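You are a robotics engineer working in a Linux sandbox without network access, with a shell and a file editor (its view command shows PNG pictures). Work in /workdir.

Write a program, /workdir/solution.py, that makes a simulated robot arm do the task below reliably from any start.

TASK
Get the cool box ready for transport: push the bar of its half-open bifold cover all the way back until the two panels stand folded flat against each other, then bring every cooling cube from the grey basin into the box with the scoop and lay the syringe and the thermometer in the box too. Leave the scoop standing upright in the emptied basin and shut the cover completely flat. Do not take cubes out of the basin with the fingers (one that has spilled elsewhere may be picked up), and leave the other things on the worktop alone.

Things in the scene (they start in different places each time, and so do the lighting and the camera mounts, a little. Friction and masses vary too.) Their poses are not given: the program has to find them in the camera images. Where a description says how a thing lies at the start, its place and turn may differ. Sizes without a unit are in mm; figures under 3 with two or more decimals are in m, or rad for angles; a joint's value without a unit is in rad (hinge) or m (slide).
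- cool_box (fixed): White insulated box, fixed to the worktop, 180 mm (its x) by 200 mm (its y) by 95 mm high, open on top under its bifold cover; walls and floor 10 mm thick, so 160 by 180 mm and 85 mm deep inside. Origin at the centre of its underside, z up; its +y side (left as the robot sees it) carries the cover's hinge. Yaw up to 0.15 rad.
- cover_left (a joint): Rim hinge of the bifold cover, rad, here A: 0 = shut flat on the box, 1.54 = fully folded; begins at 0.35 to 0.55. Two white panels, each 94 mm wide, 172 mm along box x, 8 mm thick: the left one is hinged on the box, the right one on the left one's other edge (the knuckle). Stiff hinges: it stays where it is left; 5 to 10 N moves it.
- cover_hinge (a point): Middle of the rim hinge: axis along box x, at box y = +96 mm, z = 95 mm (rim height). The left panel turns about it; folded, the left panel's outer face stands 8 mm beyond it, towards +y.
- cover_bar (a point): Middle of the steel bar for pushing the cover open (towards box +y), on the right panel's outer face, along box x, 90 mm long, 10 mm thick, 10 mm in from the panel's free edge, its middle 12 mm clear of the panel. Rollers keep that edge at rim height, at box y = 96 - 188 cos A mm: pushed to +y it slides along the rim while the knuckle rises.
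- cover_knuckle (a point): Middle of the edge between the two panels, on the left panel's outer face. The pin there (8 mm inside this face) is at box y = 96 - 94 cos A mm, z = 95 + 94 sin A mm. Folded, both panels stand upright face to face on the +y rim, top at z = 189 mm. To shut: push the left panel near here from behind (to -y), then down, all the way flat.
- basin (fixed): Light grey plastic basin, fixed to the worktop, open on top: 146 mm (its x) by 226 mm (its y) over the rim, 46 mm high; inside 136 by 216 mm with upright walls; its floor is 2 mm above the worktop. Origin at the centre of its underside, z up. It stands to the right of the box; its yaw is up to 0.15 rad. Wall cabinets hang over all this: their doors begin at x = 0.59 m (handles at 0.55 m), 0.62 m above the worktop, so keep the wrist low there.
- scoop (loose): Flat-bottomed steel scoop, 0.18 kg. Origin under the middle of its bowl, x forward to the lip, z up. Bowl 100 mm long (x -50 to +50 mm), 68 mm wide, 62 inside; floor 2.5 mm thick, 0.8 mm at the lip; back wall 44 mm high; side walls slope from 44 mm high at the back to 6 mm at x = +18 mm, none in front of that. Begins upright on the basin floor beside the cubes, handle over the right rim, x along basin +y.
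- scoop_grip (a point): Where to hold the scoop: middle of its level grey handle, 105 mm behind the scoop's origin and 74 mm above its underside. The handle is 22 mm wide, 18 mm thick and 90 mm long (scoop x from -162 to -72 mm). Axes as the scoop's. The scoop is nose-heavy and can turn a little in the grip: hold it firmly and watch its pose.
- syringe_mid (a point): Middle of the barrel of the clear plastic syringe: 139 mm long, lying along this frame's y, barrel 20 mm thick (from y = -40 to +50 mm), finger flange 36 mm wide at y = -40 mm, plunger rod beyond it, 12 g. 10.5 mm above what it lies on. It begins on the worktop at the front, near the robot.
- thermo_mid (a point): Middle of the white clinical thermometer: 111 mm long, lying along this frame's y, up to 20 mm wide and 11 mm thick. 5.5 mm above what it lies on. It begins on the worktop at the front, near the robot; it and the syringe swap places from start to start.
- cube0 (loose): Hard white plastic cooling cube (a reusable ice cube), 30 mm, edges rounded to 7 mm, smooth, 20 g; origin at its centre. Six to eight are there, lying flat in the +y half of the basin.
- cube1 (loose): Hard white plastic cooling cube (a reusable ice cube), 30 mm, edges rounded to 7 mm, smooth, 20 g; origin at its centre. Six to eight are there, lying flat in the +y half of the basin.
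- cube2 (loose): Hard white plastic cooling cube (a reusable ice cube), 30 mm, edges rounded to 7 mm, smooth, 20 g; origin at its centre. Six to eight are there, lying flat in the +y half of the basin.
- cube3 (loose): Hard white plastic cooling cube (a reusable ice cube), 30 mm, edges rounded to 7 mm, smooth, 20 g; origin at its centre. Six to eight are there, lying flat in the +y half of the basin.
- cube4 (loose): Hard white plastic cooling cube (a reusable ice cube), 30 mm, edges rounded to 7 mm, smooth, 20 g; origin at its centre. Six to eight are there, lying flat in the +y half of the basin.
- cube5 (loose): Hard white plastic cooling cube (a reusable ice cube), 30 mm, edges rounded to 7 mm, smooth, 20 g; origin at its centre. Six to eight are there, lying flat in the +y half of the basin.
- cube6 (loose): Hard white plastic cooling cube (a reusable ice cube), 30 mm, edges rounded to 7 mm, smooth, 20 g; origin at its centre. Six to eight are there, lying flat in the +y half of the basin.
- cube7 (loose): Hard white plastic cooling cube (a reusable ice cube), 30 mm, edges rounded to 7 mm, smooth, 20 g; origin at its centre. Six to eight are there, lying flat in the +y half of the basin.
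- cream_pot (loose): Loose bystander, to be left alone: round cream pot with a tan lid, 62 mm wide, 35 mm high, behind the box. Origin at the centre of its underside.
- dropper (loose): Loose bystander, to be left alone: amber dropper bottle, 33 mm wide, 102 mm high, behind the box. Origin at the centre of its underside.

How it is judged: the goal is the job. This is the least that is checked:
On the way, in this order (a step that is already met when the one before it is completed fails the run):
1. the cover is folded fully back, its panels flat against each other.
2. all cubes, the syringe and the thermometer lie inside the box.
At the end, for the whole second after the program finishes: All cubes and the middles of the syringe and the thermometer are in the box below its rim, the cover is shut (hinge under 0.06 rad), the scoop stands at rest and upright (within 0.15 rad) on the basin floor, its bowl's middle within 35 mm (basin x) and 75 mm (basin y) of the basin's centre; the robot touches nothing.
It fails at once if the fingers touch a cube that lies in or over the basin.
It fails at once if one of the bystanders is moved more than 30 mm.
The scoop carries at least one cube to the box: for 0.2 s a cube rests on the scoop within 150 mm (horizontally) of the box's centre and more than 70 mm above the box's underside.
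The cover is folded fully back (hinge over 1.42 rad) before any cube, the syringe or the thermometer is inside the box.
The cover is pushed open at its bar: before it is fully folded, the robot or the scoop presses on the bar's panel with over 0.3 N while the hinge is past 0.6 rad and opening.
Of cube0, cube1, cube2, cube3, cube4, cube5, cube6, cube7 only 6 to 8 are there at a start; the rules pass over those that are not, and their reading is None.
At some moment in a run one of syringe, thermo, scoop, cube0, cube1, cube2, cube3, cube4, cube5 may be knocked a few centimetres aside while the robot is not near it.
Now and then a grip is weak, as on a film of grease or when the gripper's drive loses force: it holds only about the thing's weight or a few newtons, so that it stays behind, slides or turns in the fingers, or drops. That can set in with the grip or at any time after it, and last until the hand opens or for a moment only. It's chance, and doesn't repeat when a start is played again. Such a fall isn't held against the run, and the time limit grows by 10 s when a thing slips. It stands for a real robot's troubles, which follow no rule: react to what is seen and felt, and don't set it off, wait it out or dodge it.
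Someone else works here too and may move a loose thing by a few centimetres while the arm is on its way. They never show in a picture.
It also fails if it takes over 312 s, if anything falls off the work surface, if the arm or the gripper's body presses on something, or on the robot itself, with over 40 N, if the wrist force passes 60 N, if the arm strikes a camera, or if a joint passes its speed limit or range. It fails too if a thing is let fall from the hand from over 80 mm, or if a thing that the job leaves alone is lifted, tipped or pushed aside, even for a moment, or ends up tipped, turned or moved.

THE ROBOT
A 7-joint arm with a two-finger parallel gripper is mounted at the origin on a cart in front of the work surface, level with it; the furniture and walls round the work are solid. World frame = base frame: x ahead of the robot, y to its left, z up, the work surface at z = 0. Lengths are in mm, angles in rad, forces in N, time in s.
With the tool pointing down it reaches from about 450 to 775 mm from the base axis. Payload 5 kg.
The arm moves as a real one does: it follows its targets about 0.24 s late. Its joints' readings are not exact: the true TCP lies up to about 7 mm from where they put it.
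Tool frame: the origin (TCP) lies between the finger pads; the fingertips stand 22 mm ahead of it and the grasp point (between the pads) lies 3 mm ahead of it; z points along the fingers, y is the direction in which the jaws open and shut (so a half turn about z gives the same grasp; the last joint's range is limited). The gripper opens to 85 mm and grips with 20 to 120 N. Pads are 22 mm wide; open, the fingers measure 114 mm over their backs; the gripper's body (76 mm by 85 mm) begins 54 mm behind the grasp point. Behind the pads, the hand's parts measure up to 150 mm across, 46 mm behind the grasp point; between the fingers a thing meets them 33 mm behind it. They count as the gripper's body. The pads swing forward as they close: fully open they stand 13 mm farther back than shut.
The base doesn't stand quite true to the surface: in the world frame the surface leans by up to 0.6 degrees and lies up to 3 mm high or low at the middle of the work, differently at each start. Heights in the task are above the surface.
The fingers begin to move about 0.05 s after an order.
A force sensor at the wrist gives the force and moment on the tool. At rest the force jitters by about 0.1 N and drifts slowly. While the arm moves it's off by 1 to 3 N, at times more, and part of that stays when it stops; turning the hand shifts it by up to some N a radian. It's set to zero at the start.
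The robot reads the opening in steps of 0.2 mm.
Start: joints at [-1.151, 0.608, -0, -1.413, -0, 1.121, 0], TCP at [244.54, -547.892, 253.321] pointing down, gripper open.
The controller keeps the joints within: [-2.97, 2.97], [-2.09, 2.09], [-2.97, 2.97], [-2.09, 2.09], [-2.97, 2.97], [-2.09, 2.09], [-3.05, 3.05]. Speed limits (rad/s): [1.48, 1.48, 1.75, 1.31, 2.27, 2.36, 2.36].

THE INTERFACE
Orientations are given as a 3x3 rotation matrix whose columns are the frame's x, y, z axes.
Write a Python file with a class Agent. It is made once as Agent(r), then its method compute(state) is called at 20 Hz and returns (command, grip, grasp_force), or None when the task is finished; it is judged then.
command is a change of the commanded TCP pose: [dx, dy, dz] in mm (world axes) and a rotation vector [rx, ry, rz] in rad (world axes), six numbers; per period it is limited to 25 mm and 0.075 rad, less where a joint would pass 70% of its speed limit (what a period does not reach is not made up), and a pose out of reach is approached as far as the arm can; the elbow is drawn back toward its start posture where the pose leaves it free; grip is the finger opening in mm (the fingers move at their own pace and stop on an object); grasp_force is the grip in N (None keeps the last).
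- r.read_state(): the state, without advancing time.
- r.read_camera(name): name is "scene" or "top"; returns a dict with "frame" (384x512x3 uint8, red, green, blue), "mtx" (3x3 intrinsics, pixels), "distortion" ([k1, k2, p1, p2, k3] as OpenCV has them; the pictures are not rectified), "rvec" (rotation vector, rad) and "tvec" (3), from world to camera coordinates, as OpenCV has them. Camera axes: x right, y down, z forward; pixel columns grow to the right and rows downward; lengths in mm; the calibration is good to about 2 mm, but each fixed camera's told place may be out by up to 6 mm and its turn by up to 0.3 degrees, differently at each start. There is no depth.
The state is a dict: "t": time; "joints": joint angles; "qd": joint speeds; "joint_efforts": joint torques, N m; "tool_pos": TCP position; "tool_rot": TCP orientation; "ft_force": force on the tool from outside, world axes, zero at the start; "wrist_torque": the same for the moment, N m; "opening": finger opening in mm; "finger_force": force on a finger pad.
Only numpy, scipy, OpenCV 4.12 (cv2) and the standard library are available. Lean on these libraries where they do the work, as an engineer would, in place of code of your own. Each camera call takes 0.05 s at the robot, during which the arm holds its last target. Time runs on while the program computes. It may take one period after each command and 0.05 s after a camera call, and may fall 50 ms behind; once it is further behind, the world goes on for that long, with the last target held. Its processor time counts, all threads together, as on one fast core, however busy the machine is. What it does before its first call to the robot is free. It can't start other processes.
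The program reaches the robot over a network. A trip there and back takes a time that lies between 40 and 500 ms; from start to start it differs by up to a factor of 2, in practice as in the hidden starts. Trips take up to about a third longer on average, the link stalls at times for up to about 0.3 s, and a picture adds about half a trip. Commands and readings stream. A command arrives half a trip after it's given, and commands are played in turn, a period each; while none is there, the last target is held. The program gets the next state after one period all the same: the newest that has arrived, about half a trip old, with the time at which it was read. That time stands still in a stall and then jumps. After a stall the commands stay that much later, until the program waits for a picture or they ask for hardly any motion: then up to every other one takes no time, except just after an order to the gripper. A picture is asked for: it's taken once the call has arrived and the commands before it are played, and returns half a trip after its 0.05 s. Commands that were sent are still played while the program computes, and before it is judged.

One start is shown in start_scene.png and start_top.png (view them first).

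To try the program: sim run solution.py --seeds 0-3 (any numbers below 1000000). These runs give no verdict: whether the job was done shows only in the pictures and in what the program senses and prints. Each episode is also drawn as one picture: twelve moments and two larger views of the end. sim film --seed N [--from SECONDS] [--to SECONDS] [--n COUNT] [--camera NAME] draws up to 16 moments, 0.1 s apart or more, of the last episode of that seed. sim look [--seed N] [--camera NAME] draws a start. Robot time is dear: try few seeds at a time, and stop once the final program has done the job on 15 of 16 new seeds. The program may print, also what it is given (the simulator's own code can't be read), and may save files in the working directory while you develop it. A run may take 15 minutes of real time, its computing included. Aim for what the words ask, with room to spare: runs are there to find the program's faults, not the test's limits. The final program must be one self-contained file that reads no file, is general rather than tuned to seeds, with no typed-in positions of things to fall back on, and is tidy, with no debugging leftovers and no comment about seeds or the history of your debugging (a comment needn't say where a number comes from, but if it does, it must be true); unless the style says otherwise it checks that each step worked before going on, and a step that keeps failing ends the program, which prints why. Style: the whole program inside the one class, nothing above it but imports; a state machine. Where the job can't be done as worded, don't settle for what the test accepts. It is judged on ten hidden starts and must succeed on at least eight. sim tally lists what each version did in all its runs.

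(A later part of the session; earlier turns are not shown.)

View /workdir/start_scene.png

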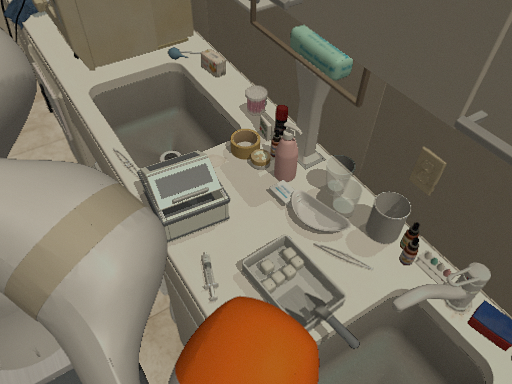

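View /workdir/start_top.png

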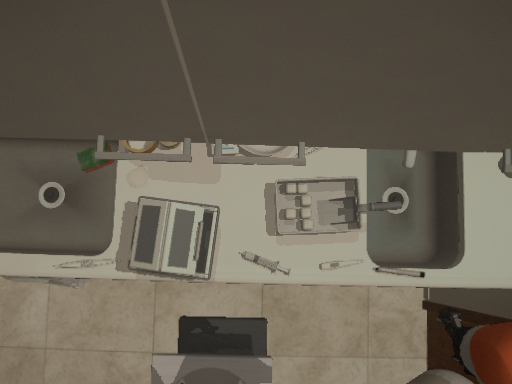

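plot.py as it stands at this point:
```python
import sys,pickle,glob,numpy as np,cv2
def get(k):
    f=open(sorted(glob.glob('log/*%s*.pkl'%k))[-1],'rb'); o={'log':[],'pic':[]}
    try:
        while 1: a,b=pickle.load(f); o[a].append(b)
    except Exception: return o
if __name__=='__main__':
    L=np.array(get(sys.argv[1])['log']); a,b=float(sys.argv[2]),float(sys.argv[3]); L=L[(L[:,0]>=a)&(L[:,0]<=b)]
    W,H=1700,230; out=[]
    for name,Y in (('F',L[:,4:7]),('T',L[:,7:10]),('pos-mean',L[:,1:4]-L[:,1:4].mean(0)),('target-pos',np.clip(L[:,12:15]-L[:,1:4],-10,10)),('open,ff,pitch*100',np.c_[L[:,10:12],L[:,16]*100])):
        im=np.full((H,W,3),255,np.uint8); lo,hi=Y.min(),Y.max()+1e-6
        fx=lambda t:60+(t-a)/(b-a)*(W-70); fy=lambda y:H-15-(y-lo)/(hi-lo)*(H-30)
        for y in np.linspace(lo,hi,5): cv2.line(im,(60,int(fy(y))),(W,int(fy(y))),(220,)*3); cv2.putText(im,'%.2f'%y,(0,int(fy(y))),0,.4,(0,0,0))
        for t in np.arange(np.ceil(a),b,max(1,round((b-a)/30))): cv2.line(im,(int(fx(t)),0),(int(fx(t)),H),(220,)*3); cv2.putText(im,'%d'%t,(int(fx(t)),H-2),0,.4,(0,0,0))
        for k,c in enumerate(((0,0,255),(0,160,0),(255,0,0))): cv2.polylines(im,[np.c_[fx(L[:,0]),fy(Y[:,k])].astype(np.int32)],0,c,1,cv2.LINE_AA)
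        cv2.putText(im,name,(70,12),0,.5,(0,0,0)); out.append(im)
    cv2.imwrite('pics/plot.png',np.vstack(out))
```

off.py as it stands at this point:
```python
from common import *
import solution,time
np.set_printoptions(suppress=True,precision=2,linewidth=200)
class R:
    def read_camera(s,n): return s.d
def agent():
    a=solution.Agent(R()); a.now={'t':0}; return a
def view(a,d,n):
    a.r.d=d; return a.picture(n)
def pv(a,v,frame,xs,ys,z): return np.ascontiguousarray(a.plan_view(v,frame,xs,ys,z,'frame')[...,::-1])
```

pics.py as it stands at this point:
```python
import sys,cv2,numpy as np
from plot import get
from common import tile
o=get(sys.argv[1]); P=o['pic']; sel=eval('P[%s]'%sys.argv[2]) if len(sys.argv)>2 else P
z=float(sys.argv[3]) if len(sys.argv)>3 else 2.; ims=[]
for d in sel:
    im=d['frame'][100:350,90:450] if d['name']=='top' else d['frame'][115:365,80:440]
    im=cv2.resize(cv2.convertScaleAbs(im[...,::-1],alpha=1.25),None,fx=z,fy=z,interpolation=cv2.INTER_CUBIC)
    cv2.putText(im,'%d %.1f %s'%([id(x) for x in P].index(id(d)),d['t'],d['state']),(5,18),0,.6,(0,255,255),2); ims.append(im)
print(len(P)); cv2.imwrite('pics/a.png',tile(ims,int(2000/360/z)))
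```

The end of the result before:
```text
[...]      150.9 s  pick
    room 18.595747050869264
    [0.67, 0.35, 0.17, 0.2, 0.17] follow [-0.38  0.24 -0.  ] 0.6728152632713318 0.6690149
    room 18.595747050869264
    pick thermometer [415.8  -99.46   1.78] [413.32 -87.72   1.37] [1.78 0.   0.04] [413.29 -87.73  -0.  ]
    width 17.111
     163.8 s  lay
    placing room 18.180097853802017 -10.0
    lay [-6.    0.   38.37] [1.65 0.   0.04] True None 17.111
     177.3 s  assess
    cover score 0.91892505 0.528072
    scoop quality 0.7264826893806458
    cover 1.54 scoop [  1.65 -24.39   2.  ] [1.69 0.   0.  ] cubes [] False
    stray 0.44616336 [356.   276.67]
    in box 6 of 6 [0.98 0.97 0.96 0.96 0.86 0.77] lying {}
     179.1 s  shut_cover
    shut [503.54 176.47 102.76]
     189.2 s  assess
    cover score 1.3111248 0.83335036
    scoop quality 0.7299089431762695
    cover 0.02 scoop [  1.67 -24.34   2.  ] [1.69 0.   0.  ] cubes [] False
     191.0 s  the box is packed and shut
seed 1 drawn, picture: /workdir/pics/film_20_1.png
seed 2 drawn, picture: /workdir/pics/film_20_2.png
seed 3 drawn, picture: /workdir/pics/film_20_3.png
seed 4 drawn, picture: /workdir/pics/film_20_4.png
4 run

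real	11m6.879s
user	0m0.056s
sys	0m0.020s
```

```bash
cd /workdir; cat > peaks.py <<'E'
import sys,numpy as np
from plot import get
for k in sys.argv[1:]:
    L=np.array(get(k)['log']); F=np.linalg.norm(L[:,4:7],axis=1); out=[]
    while F.max()>12:
        i=F.argmax(); out.append((L[i,0],F[i])); F[max(0,i-15):i+15]=0
    print(k,' '.join('%.1fs:%.0f'%p for p in sorted(out)))
E
python3 peaks.py 1539 1538 1541 1540; python3 pics.py 1538 2:11 1.8; cp pics/a.png pics/b.png; python3 plot.py 1538 40 62
cat > boxes.py <<'E'
import sys
from off import *
from plot import get
ims=[]
for k in sys.argv[1:]:
    P=[d for d in get(k)['pic'] if d['state']=='assess' and d['basin'] is not None]
    for d in P[-4:-2]:
        a=agent(); a.box,a.basin,a.scene_shift=d['box'],d['basin'],d['shift']
        im=pv(a,view(a,d,d['name']),a.box,np.arange(120,-120,-.55),np.arange(130,-130,-.55),40); im=cv2.convertScaleAbs(im,alpha=1.4); cv2.putText(im,k,(5,20),0,.7,(0,0,255),2); ims.append(im)
cv2.imwrite('pics/a.png',tile(ims,4))
E
python3 boxes.py 1539 1541 1540
```

View /workdir/pics/b.png

View /workdir/pics/plot.png

View /workdir/pics/a.png

```text
1539 7.6s:21 12.4s:25 20.1s:21 31.1s:24 62.0s:18 85.4s:17 117.4s:37 130.9s:13 147.6s:46 168.2s:33
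1538 8.0s:20 13.2s:26 21.1s:21 31.4s:23 54.3s:17 60.4s:18 66.5s:17 72.6s:17 78.7s:17 84.8s:17 90.9s:17 97.0s:17
1541 9.4s:20 15.3s:25 23.4s:22 34.6s:22 96.1s:17 129.5s:37 160.8s:42 187.3s:31
1540 8.8s:22 13.4s:27 21.5s:22 33.8s:26 68.1s:17 92.6s:17 131.4s:46 162.8s:39 189.4s:34
23
```

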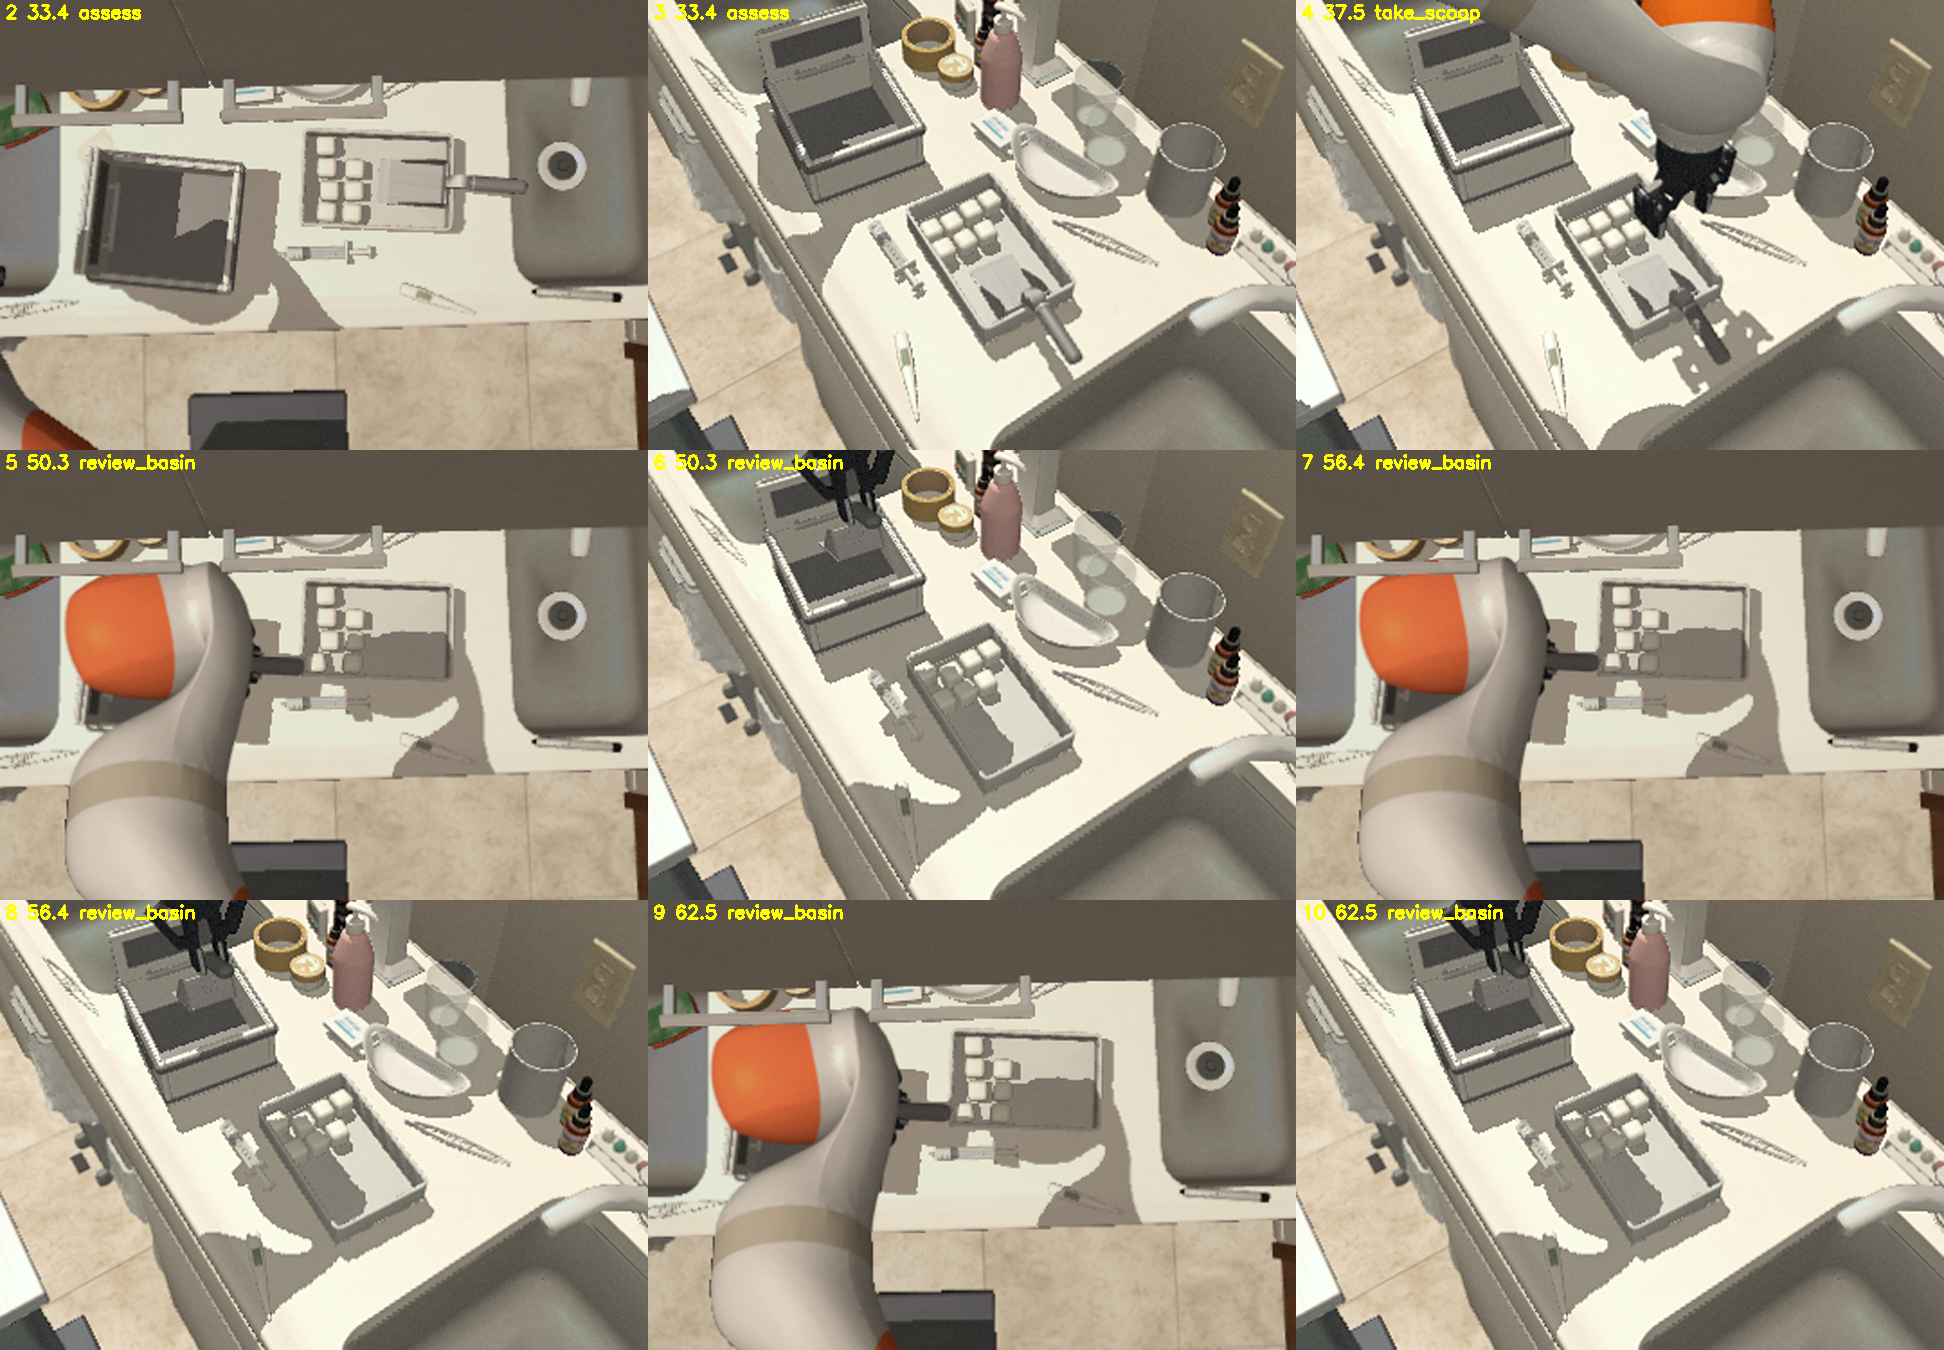

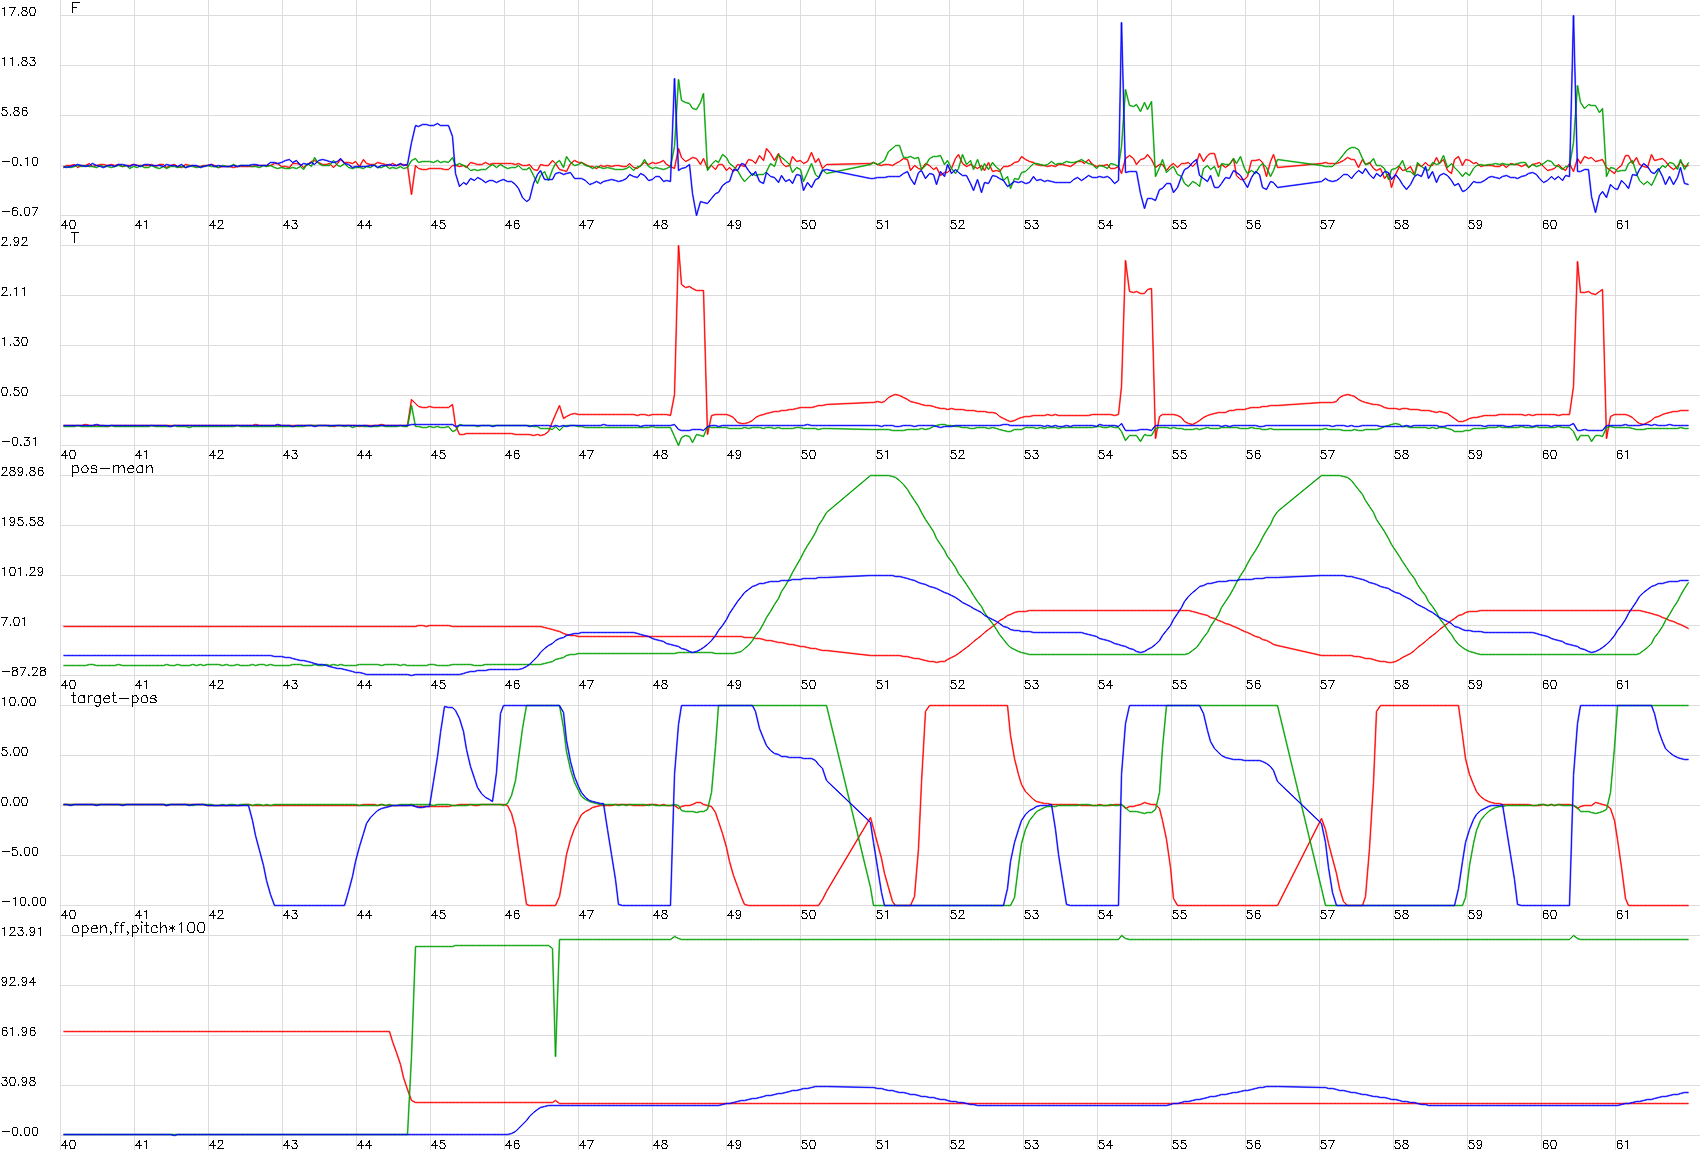

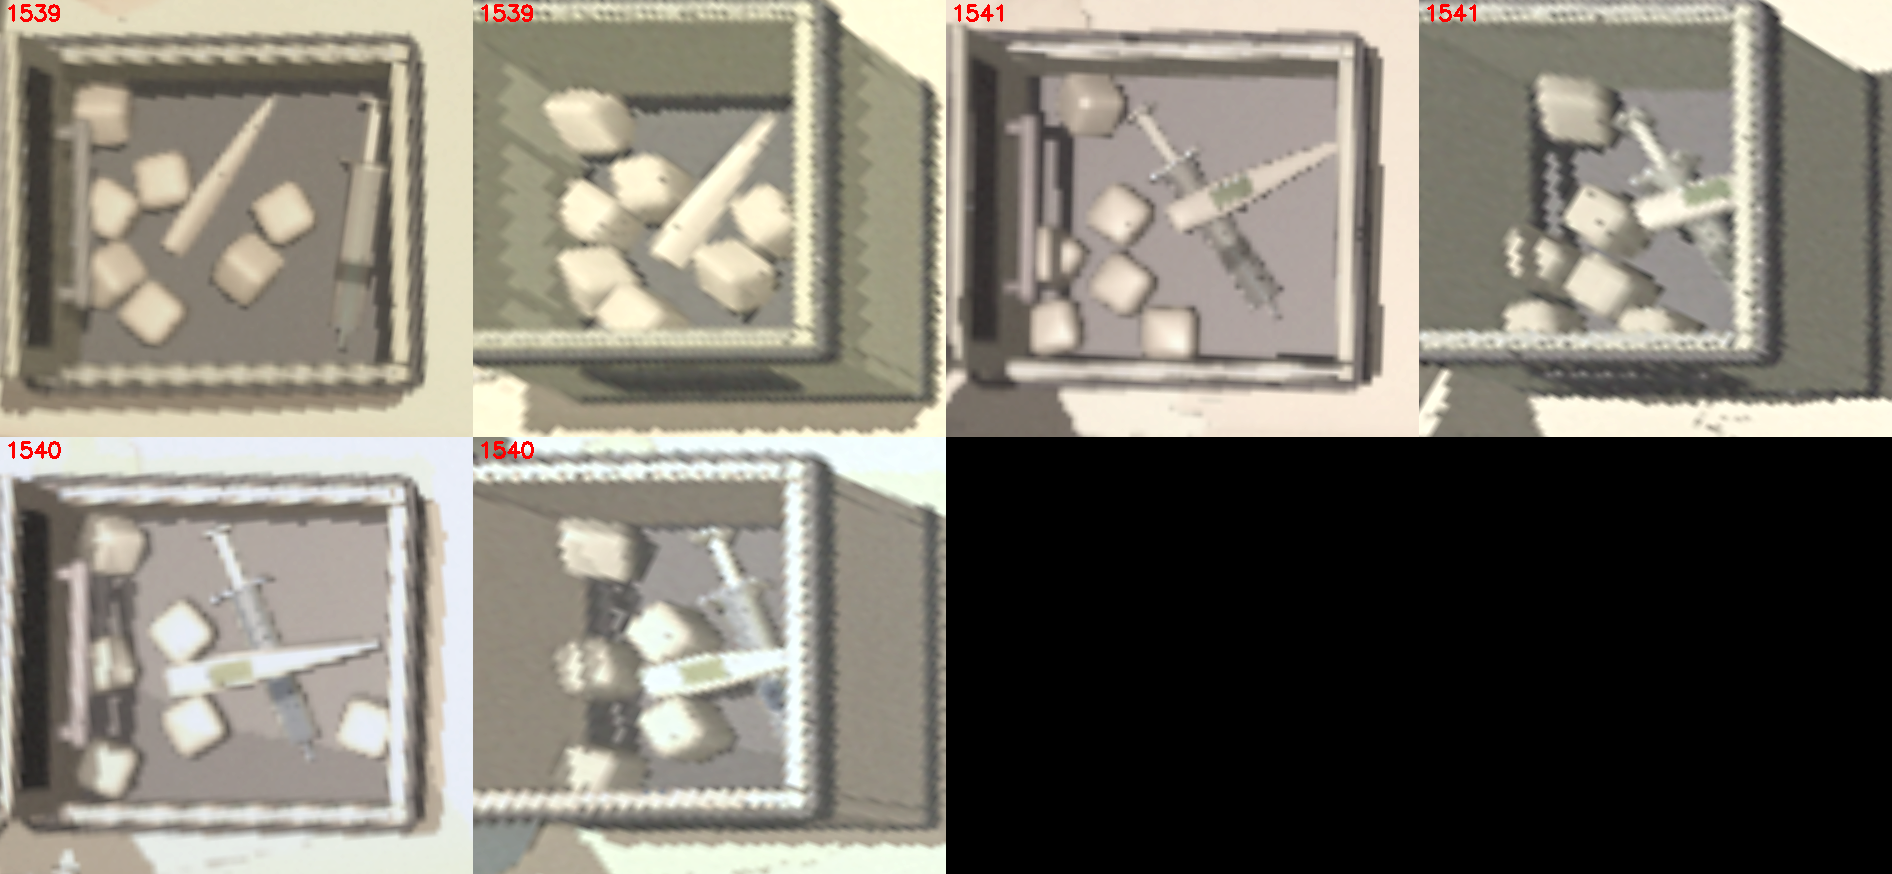

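```bash
cd /workdir; export OMP_NUM_THREADS=1; cat > t6.py <<'E'
from off import *
from plot import get
from scipy.spatial.transform import Rotation
ims=[]
for k,idx in (('1538',(5,7,9)),('1397',(8,10,14,16,20,26,28,30)),('1539',(5,7)),('1540',(5,7))):
  o=get(k); P=o['pic']; L=np.array(o['log'])
  for i in idx:
    d=P[i]; a=agent(); a.box,a.basin,a.scene_shift,a.bias=d['box'],d['basin'],d['shift'],d['bias']
    j=np.searchsorted(L[:,0],d['t']+.3); a.now=dict(tool_pos=L[j,1:4],tool_rot=L[j,-9:].reshape(3,3))
    V=[view(a,P[i],'top'),view(a,P[i+1],'scene')]; H=a.now['tool_rot']@a.FLIP; G=a.sensed(a.GRASP)
    def pose(q):
        T=H@Rotation.from_euler('y',q[:,0]).as_matrix(); g=a.GRIP+np.c_[q[:,1],0*q[:,1],q[:,2]]
        return G-np.einsum('mij,mj->mi',T,g),T
    Q=a.grid(np.arange(-.3,.8,.04),np.arange(-40,25,4.),(-8,0,8.)); out=[]
    for vs in (V,V[1:]):
        f=lambda q:a.scoop_score(vs,*pose(q),12); s=f(Q); q,sc=a.refine(f,Q[s.argmax()],[.03,3,3]); out+=[q,round(sc,2)]
    print(k,i,*out)
  ff=L[:,11]; ev=[(round(L[i,0],1),round(ff[i]),round(L[i,10],1)) for i in range(1,len(L)) if abs(ff[i]-ff[i-1])>4 and max(ff[i],ff[i-1])>80]; print(ev)
o=get('1538'); L=np.array(o['log']); print(L[(L[:,0]>46.3)&(L[:,0]<47)][:,[0,1,2,3,4,5,6,7,8,9,10,11,16]])
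P=o['pic']; d=P[5]; a=agent(); a.box,a.basin,a.scene_shift=d['box'],d['basin'],d['shift']
for i in (5,7):
  V=[view(a,P[i],'top'),view(a,P[i+1],'scene')]
  print(a.find_cubes(V,a.basin,np.arange(-56,57,2.),np.arange(-96,97,2.),29,0).T)
  for v in V: ims.append(cv2.convertScaleAbs(pv(a,v,a.basin,np.arange(-85,85,.4),np.arange(-130,130,.4),29),alpha=1.3))
for i in (6,8): ims.append(cv2.resize(P[i]['frame'][110:195,150:280,::-1],None,fx=5,fy=5,interpolation=cv2.INTER_CUBIC))
cv2.imwrite('pics/a.png',tile(ims,2))
E
python3 t6.py | sed 's/np.float64//g'
```

View /workdir/pics/a.png

```text
1538 5 [ 0.07 24.83 -1.9 ] 0.19 [ 0.07 24.61 -1.83] 0.37
1538 7 [ 0.06 24.64 -1.78] 0.19 [ 0.07 24.49 -1.75] 0.35
1538 9 [ 0.07 24.64 -1.69] 0.19 [ 0.07 24.43 -1.68] 0.35
[((44.8), 117, (20.0)), ((46.7), 49, (21.2)), ((46.7), 121, (19.8))]
1397 8 [-0.07 19.13 -8.94] 0.39 [-0.08 19.51 -9.17] 0.39
1397 10 [  0.16  18.08 -10.14] 0.29 [ 0.07 14.3  -1.64] 0.31
1397 14 [-0.04  6.59 -8.46] 0.41 [ -0.01  10.84 -10.93] 0.42
1397 16 [ 0.09 11.49 -1.21] 0.28 [ 0.07 13.06 -1.29] 0.28
1397 20 [ 0.03  8.75 -2.1 ] 0.44 [ 0.05  9.87 -4.81] 0.47
1397 26 [ 0.03  8.7  -1.82] 0.44 [ 0.05  9.88 -3.97] 0.43
1397 28 [ 0.08 13.05 -2.73] 0.3 [ 0.07 15.87 -3.31] 0.33
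Traceback (most recent call last):
  File "/workdir/t6.py", line 9, in <module>
    j=np.searchsorted(L[:,0],d['t']+.3); a.now=dict(tool_pos=L[j,1:4],tool_rot=L[j,-9:].reshape(3,3))
                                                             ~^^^^^^^
IndexError: index 2863 is out of bounds for axis 0 with size 2863
```

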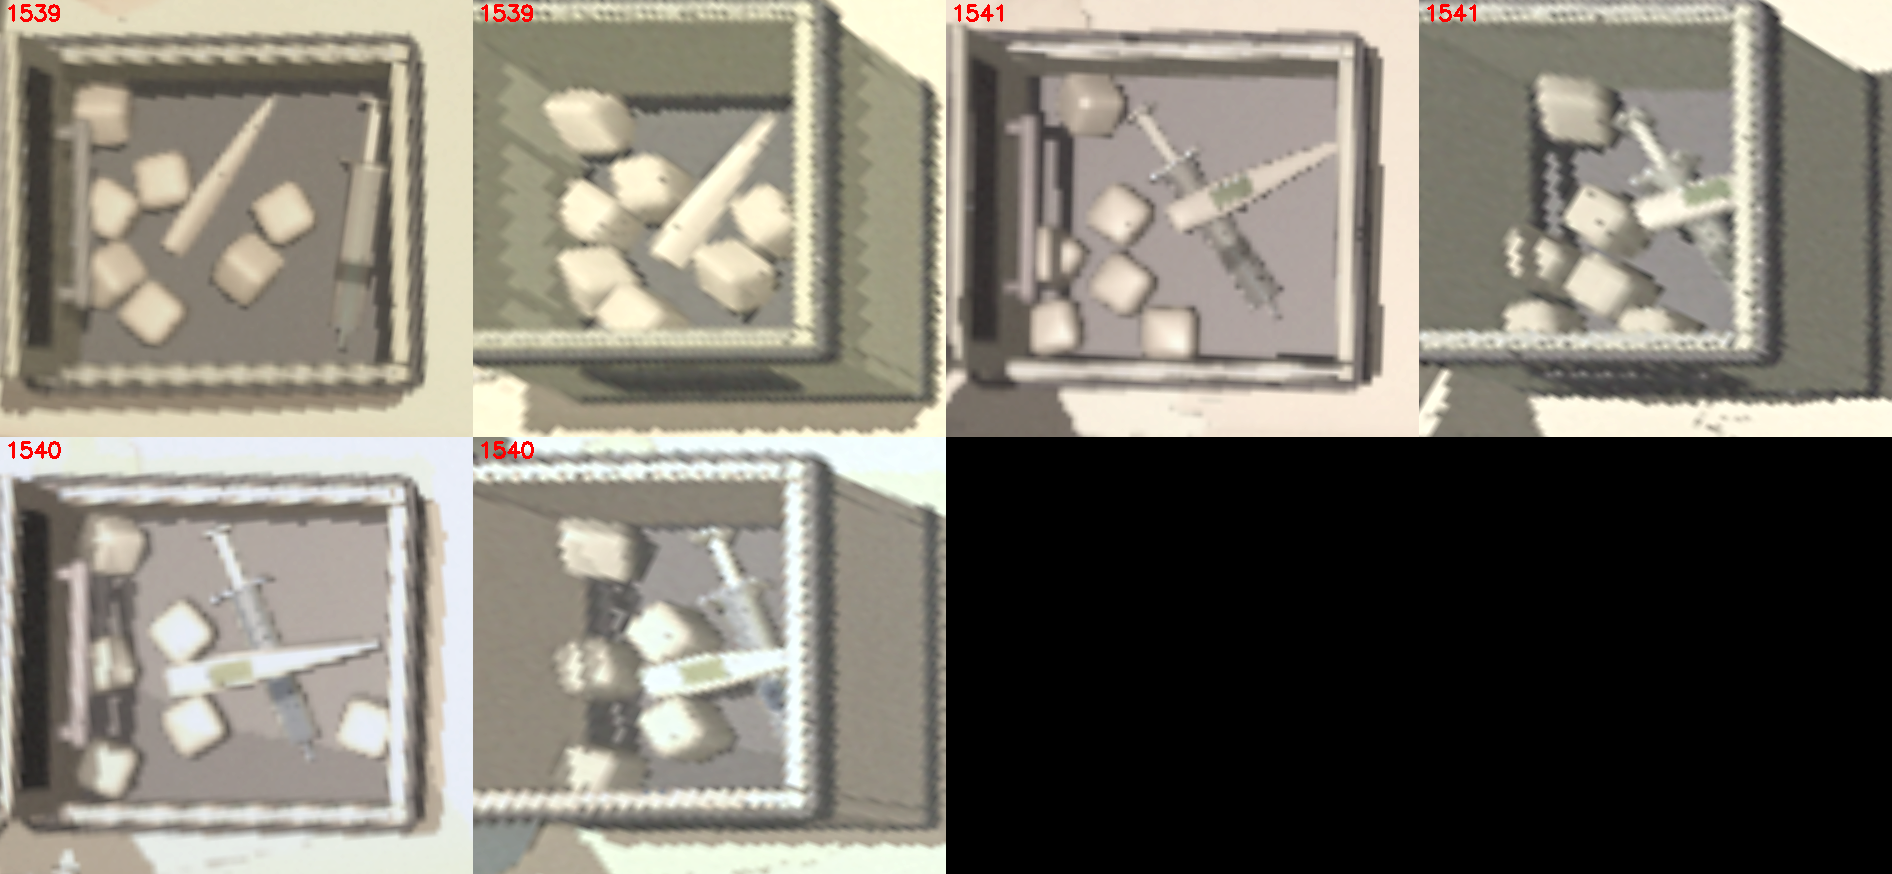

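```bash
cd /workdir; export OMP_NUM_THREADS=1; sed -i 's/26,28,30))/26,28))/' t6.py; python3 t6.py | sed 's/np.float64//g' | tail -34
```

View /workdir/pics/a.png

```text
1397 8 [-0.07 19.13 -8.94] 0.39 [-0.08 19.51 -9.17] 0.39
1397 10 [  0.16  18.08 -10.14] 0.29 [ 0.07 14.3  -1.64] 0.31
1397 14 [-0.04  6.59 -8.46] 0.41 [ -0.01  10.84 -10.93] 0.42
1397 16 [ 0.09 11.49 -1.21] 0.28 [ 0.07 13.06 -1.29] 0.28
1397 20 [ 0.03  8.75 -2.1 ] 0.44 [ 0.05  9.87 -4.81] 0.47
1397 26 [ 0.03  8.7  -1.82] 0.44 [ 0.05  9.88 -3.97] 0.43
1397 28 [ 0.08 13.05 -2.73] 0.3 [ 0.07 15.87 -3.31] 0.33
[((43.4), 117, (20.0)), ((68.3), 127, (20.0)), ((94.3), 134, (19.8))]
1539 5 [ 0.17 35.96  2.45] 0.29 [ -0.15 -37.88   8.07] 0.2
1539 7 [ 0.79 14.43  9.24] 0.2 [ 0.79 10.24  7.88] 0.26
[((44.2), 117, (20.2)), ((67.8), 122, (20.0)), ((67.9), 128, (20.0)), ((102.1), 0, (23.4))]
1540 5 [-0.09 14.35  9.99] 0.19 [-0.21 20.4   8.43] 0.26
1540 7 [ 0.03 29.09 -2.26] 0.14 [-0.13 10.37 17.09] 0.3
[((47.8), 98, (20.5)), ((47.9), 117, (20.2)), ((74.1), 124, (20.2)), ((74.2), 133, (20.0)), ((110.5), 93, (20.7)), ((110.5), 0, (27.0))]
[[  46.34  553.17 -351.99  102.74   -0.05   -0.4    -4.23   -0.14   -0.     -0.     20.    117.18    0.12]
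 [  46.39  553.1  -351.95  109.66   -0.61   -1.4    -2.31   -0.15   -0.01    0.     20.    117.18    0.14]
 [  46.44  552.69 -351.63  117.21   -0.75   -2.32   -1.2    -0.15   -0.01    0.     20.    117.18    0.16]
 [  46.49  551.97 -350.89  124.65   -0.02   -1.39   -0.81   -0.15   -0.04    0.     20.    117.17    0.17]
 [  46.54  550.74 -349.59  131.3    -0.22   -0.87   -1.79   -0.13   -0.04    0.     20.    117.18    0.18]
 [  46.59  548.96 -347.68  137.01   -0.19   -1.95   -1.87   -0.1    -0.04   -0.     20.    117.18    0.18]
 [  46.64  546.9  -345.31  141.98    0.43   -0.59   -1.81    0.06   -0.05   -0.01   20.    115.69    0.18]
 [  46.69  544.59 -342.64  146.35    0.04    0.02   -1.16    0.17   -0.02    0.     21.21   48.5     0.18]
 [  46.74  542.16 -339.92  150.24   -0.68    0.47   -0.96    0.32   -0.07   -0.01   19.76  121.      0.18]
 [  46.79  539.92 -337.26  153.63   -0.76   -0.38   -1.21    0.12   -0.01    0.01   19.76  121.06    0.18]
 [  46.84  537.97 -334.91  156.38   -0.85    0.87   -1.08    0.15    0.     -0.01   19.76  121.09    0.18]
 [  46.89  536.46 -333.13  158.5     0.02    0.23   -0.97    0.18    0.01    0.     19.76  121.1     0.18]
 [  46.94  535.36 -331.84  159.97    0.4    -0.2    -1.76    0.19    0.     -0.     19.76  121.1     0.18]
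 [  46.99  534.58 -331.    160.98    0.15   -0.06   -1.74    0.18   -0.01    0.01   19.76  121.1     0.18]]
[[ 50.    18.    16.   -50.   -50.   -16.   -16.    44.    46.    12.  ]
 [ 78.    76.    34.    88.    32.    70.    32.    20.   -92.   -92.  ]
 [  0.99   0.98   0.95   0.82   0.67   0.58   0.27   0.25   0.16   0.05]]
[[ 50.    18.    16.   -50.   -50.   -16.   -18.    44.    46.    18.  ]
 [ 78.    76.    34.    90.    32.    70.    32.    20.   -92.   -92.  ]
 [  0.99   0.98   0.95   0.83   0.71   0.61   0.42   0.24   0.15   0.01]]
```

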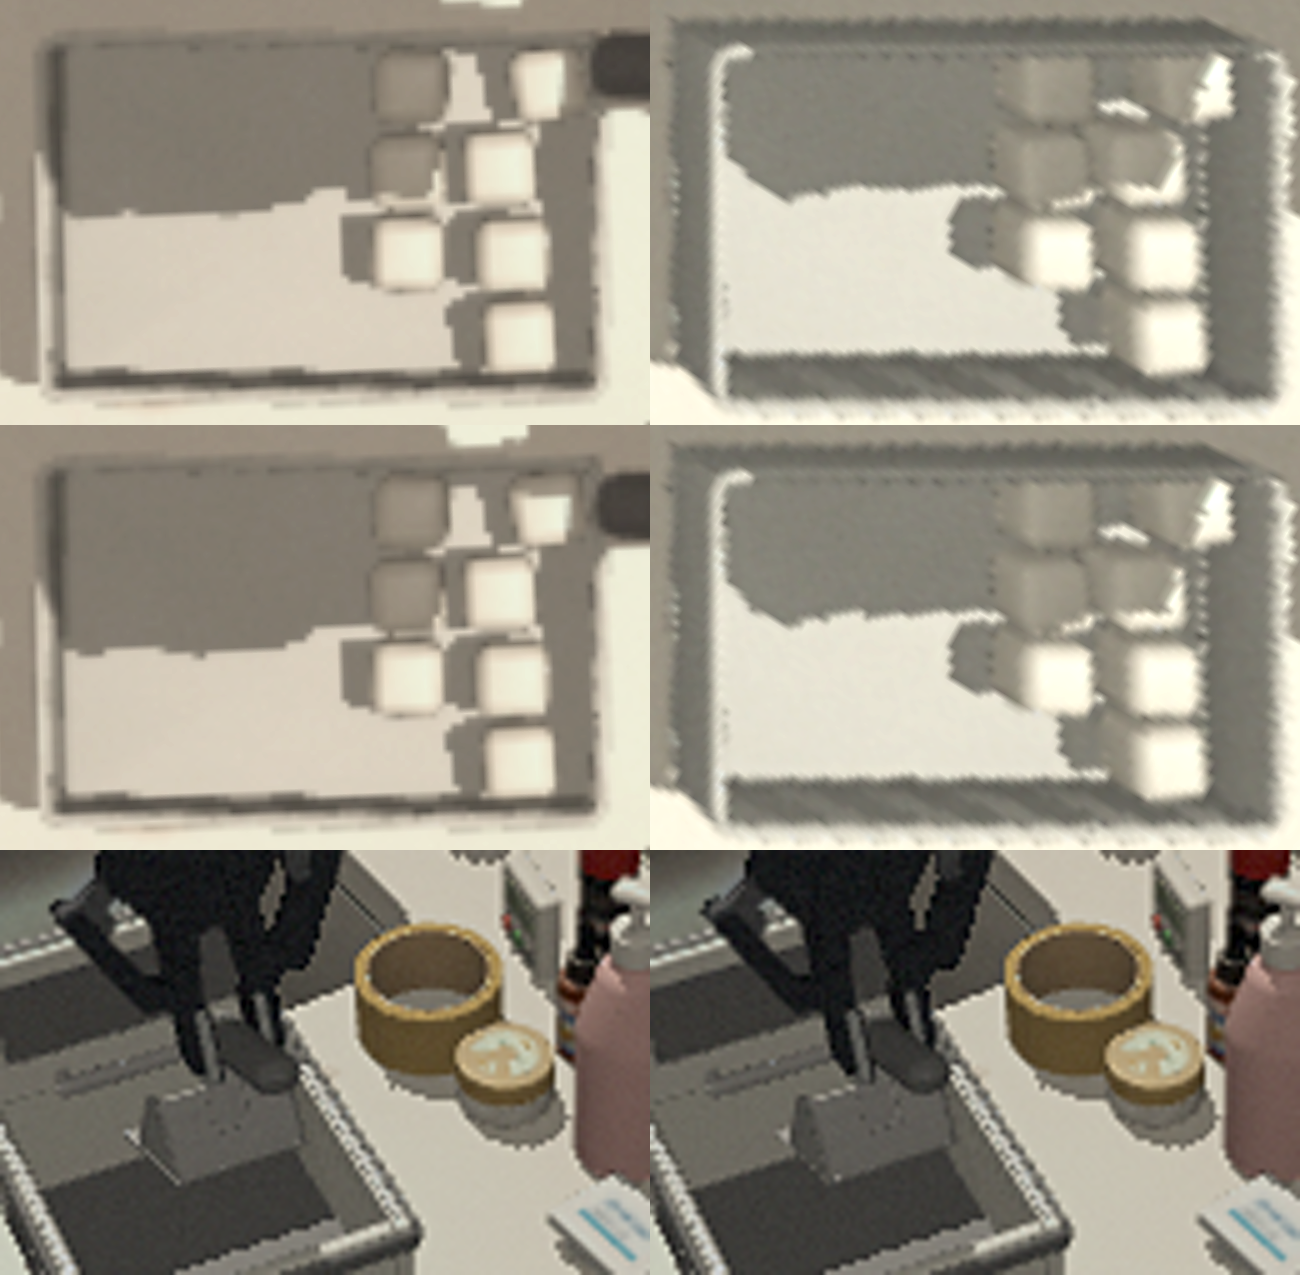

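```bash
cd /workdir; export OMP_NUM_THREADS=1; cat > t7.py <<'E'
from off import *
from plot import get
o=get('1538'); L=np.array(o['log']); d=o['pic'][5]; a=agent(); a.box,a.basin,a.bias=d['box'],d['basin'],d['bias']
for r in L[(L[:,0]>54.15)&(L[:,0]<54.9)]:
    a.now=dict(tool_pos=r[1:4],tool_rot=r[-9:].reshape(3,3)); print(round(r[0],2),a.within(a.basin,a.sensed(a.GRASP+[45,0,-74])),r[4:10],r[11])
for k in ('1538','1539','1540','1541','1397'):
    L=np.array(get(k)['log']); still=np.abs(L[:,24:31]).max(1)<.01; out={}
    for r in L[still&(L[:,11]>100)&(np.linalg.norm(L[:,4:7],axis=1)<3.5)]:
        H=r[-9:].reshape(3,3)@a.FLIP; out.setdefault((round(float(-np.arcsin(H[2,0])),2),int(r[0]//6*6)),[]).append(r[7:10]@H[:,1])
    print(k,{p:round(float(np.median(v)),3) for p,v in out.items() if len(v)>2})
    m=(L[:,11]<1)&(np.linalg.norm(L[:,4:7],axis=1)<2.5)&(L[:,0]>20)&(L[:,0]<25); H=L[m,-9:].reshape(-1,3,3)@a.FLIP
    print('empty',np.polyfit(-H[:,2,0],(L[m,7:10]*H[:,:,1]).sum(1),1))
E
python3 t7.py; sim film --seed 2 --from 46.2 --to 47.0 --n 9
```

```text
54.18 [ 25.   -94.39  57.57] [-0.58  0.09 -1.74  0.18 -0.02 -0.  ] 121.10783815383911
54.23 [ 24.98 -94.37  55.09] [-0.5  -0.03 -2.34  0.17 -0.02 -0.  ] 121.10802412033081
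54.28 [ 24.99 -94.37  52.62] [-0.27 -0.28 -1.93  0.18 -0.03 -0.  ] 121.10773086547852
54.33 [ 25.04 -94.39  50.21] [-1.07  2.1  16.86  0.63 -0.09  0.04] 123.91014575958252
54.38 [ 25.43 -94.11  48.1 ] [ 0.66  8.93 -0.97  2.66 -0.23 -0.07] 121.47285461425781
54.43 [ 25.15 -93.65  45.22] [ 1.04  6.97 -0.88  2.17 -0.16 -0.08] 121.41506910324097
54.48 [ 25.07 -93.63  42.61] [ 0.65  6.85 -0.83  2.16 -0.15 -0.08] 121.4029312133789
54.53 [ 25.02 -93.64  40.1 ] [ 0.    7.09 -0.91  2.17 -0.16 -0.08] 121.40157222747803
54.58 [ 24.94 -93.6   38.14] [ 0.57  6.31 -3.45  2.13 -0.25 -0.06] 121.40695810317993
54.63 [ 24.63 -93.48  39.15] [ 0.7   7.3  -5.27  2.13 -0.15 -0.07] 121.09942674636841
54.68 [ 24.73 -93.51  42.93] [ 1.2   6.51 -4.16  2.2  -0.16 -0.06] 121.06535196304321
54.73 [ 24.85 -93.59  47.69] [ 0.54  7.53 -4.09  2.22 -0.16 -0.08] 121.05900049209595
54.78 [ 24.93 -93.82  53.44] [-0.4  -1.43 -4.29 -0.21 -0.04  0.01] 121.16355657577515
54.83 [ 24.97 -94.29  60.6 ] [-0.03 -0.38 -3.07  0.15 -0.03  0.  ] 121.12466096878052
54.88 [ 25.05 -94.39  69.13] [ 0.01  0.6  -2.85  0.18 -0.03 -0.  ] 121.11948251724243
1538 {(-0.0, 42): 0.124, (0.18, 42): -0.184, (0.3, 48): -0.39, (0.18, 48): -0.173, (0.3, 54): -0.386, (0.18, 54): -0.179, (0.3, 60): -0.388, (0.18, 60): -0.179, (0.3, 66): -0.387, (0.18, 66): -0.175, (0.3, 72): -0.391, (0.18, 72): -0.177, (0.18, 78): -0.175, (0.3, 78): -0.387, (0.18, 84): -0.182, (0.3, 84): -0.382, (0.18, 90): -0.178, (0.3, 90): -0.391, (0.18, 96): -0.176}
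empty [-1.08  0.01]
1539 {(-0.0, 42): 0.139, (0.18, 42): -0.147, (0.18, 48): -0.141, (0.07, 54): -0.227, (0.07, 60): -0.111, (0.18, 72): -0.16, (0.04, 72): -0.185, (0.04, 78): -0.155, (0.04, 84): -0.116, (0.07, 96): 0.024}
empty [-1.05  0.02]
1540 {(-0.0, 48): 0.128, (0.18, 48): -0.161, (0.18, 54): -0.165, (0.08, 54): -0.329, (0.08, 60): -0.116, (0.08, 66): -0.134, (0.41, 72): -0.539, (0.19, 78): -0.175, (0.05, 78): -0.26, (0.05, 84): -0.328, (0.05, 90): -0.154, (0.38, 96): -0.497, (0.08, 102): -0.008, (0.08, 108): -0.01, (-0.02, 108): 0.003}
empty [-1.03  0.01]
1541 {(0.0, 54): 0.128, (0.18, 54): -0.157, (0.18, 60): -0.156, (0.07, 60): -0.192, (0.07, 66): -0.126, (0.4, 78): -0.504, (0.18, 84): -0.16, (0.05, 84): -0.284, (0.05, 90): -0.13, (0.38, 102): -0.477, (0.08, 108): -0.005, (-0.04, 108): 0.032}
empty [-1.21 -0.02]
1397 {(0.0, 42): 0.119, (0.06, 48): 0.023, (0.06, 54): -0.036, (0.06, 60): -0.035, (-0.3, 60): 0.683, (0.3, 66): -0.358, (0.06, 72): -0.114, (0.06, 78): -0.036, (0.06, 84): -0.045, (0.3, 96): -0.373, (0.3, 120): -0.384, (-0.3, 138): 1.376, (0.3, 150): -0.384, (0.06, 150): -0.0}
empty [-1.48 -0.04]
picture: /workdir/pics/part_0_2.png
```

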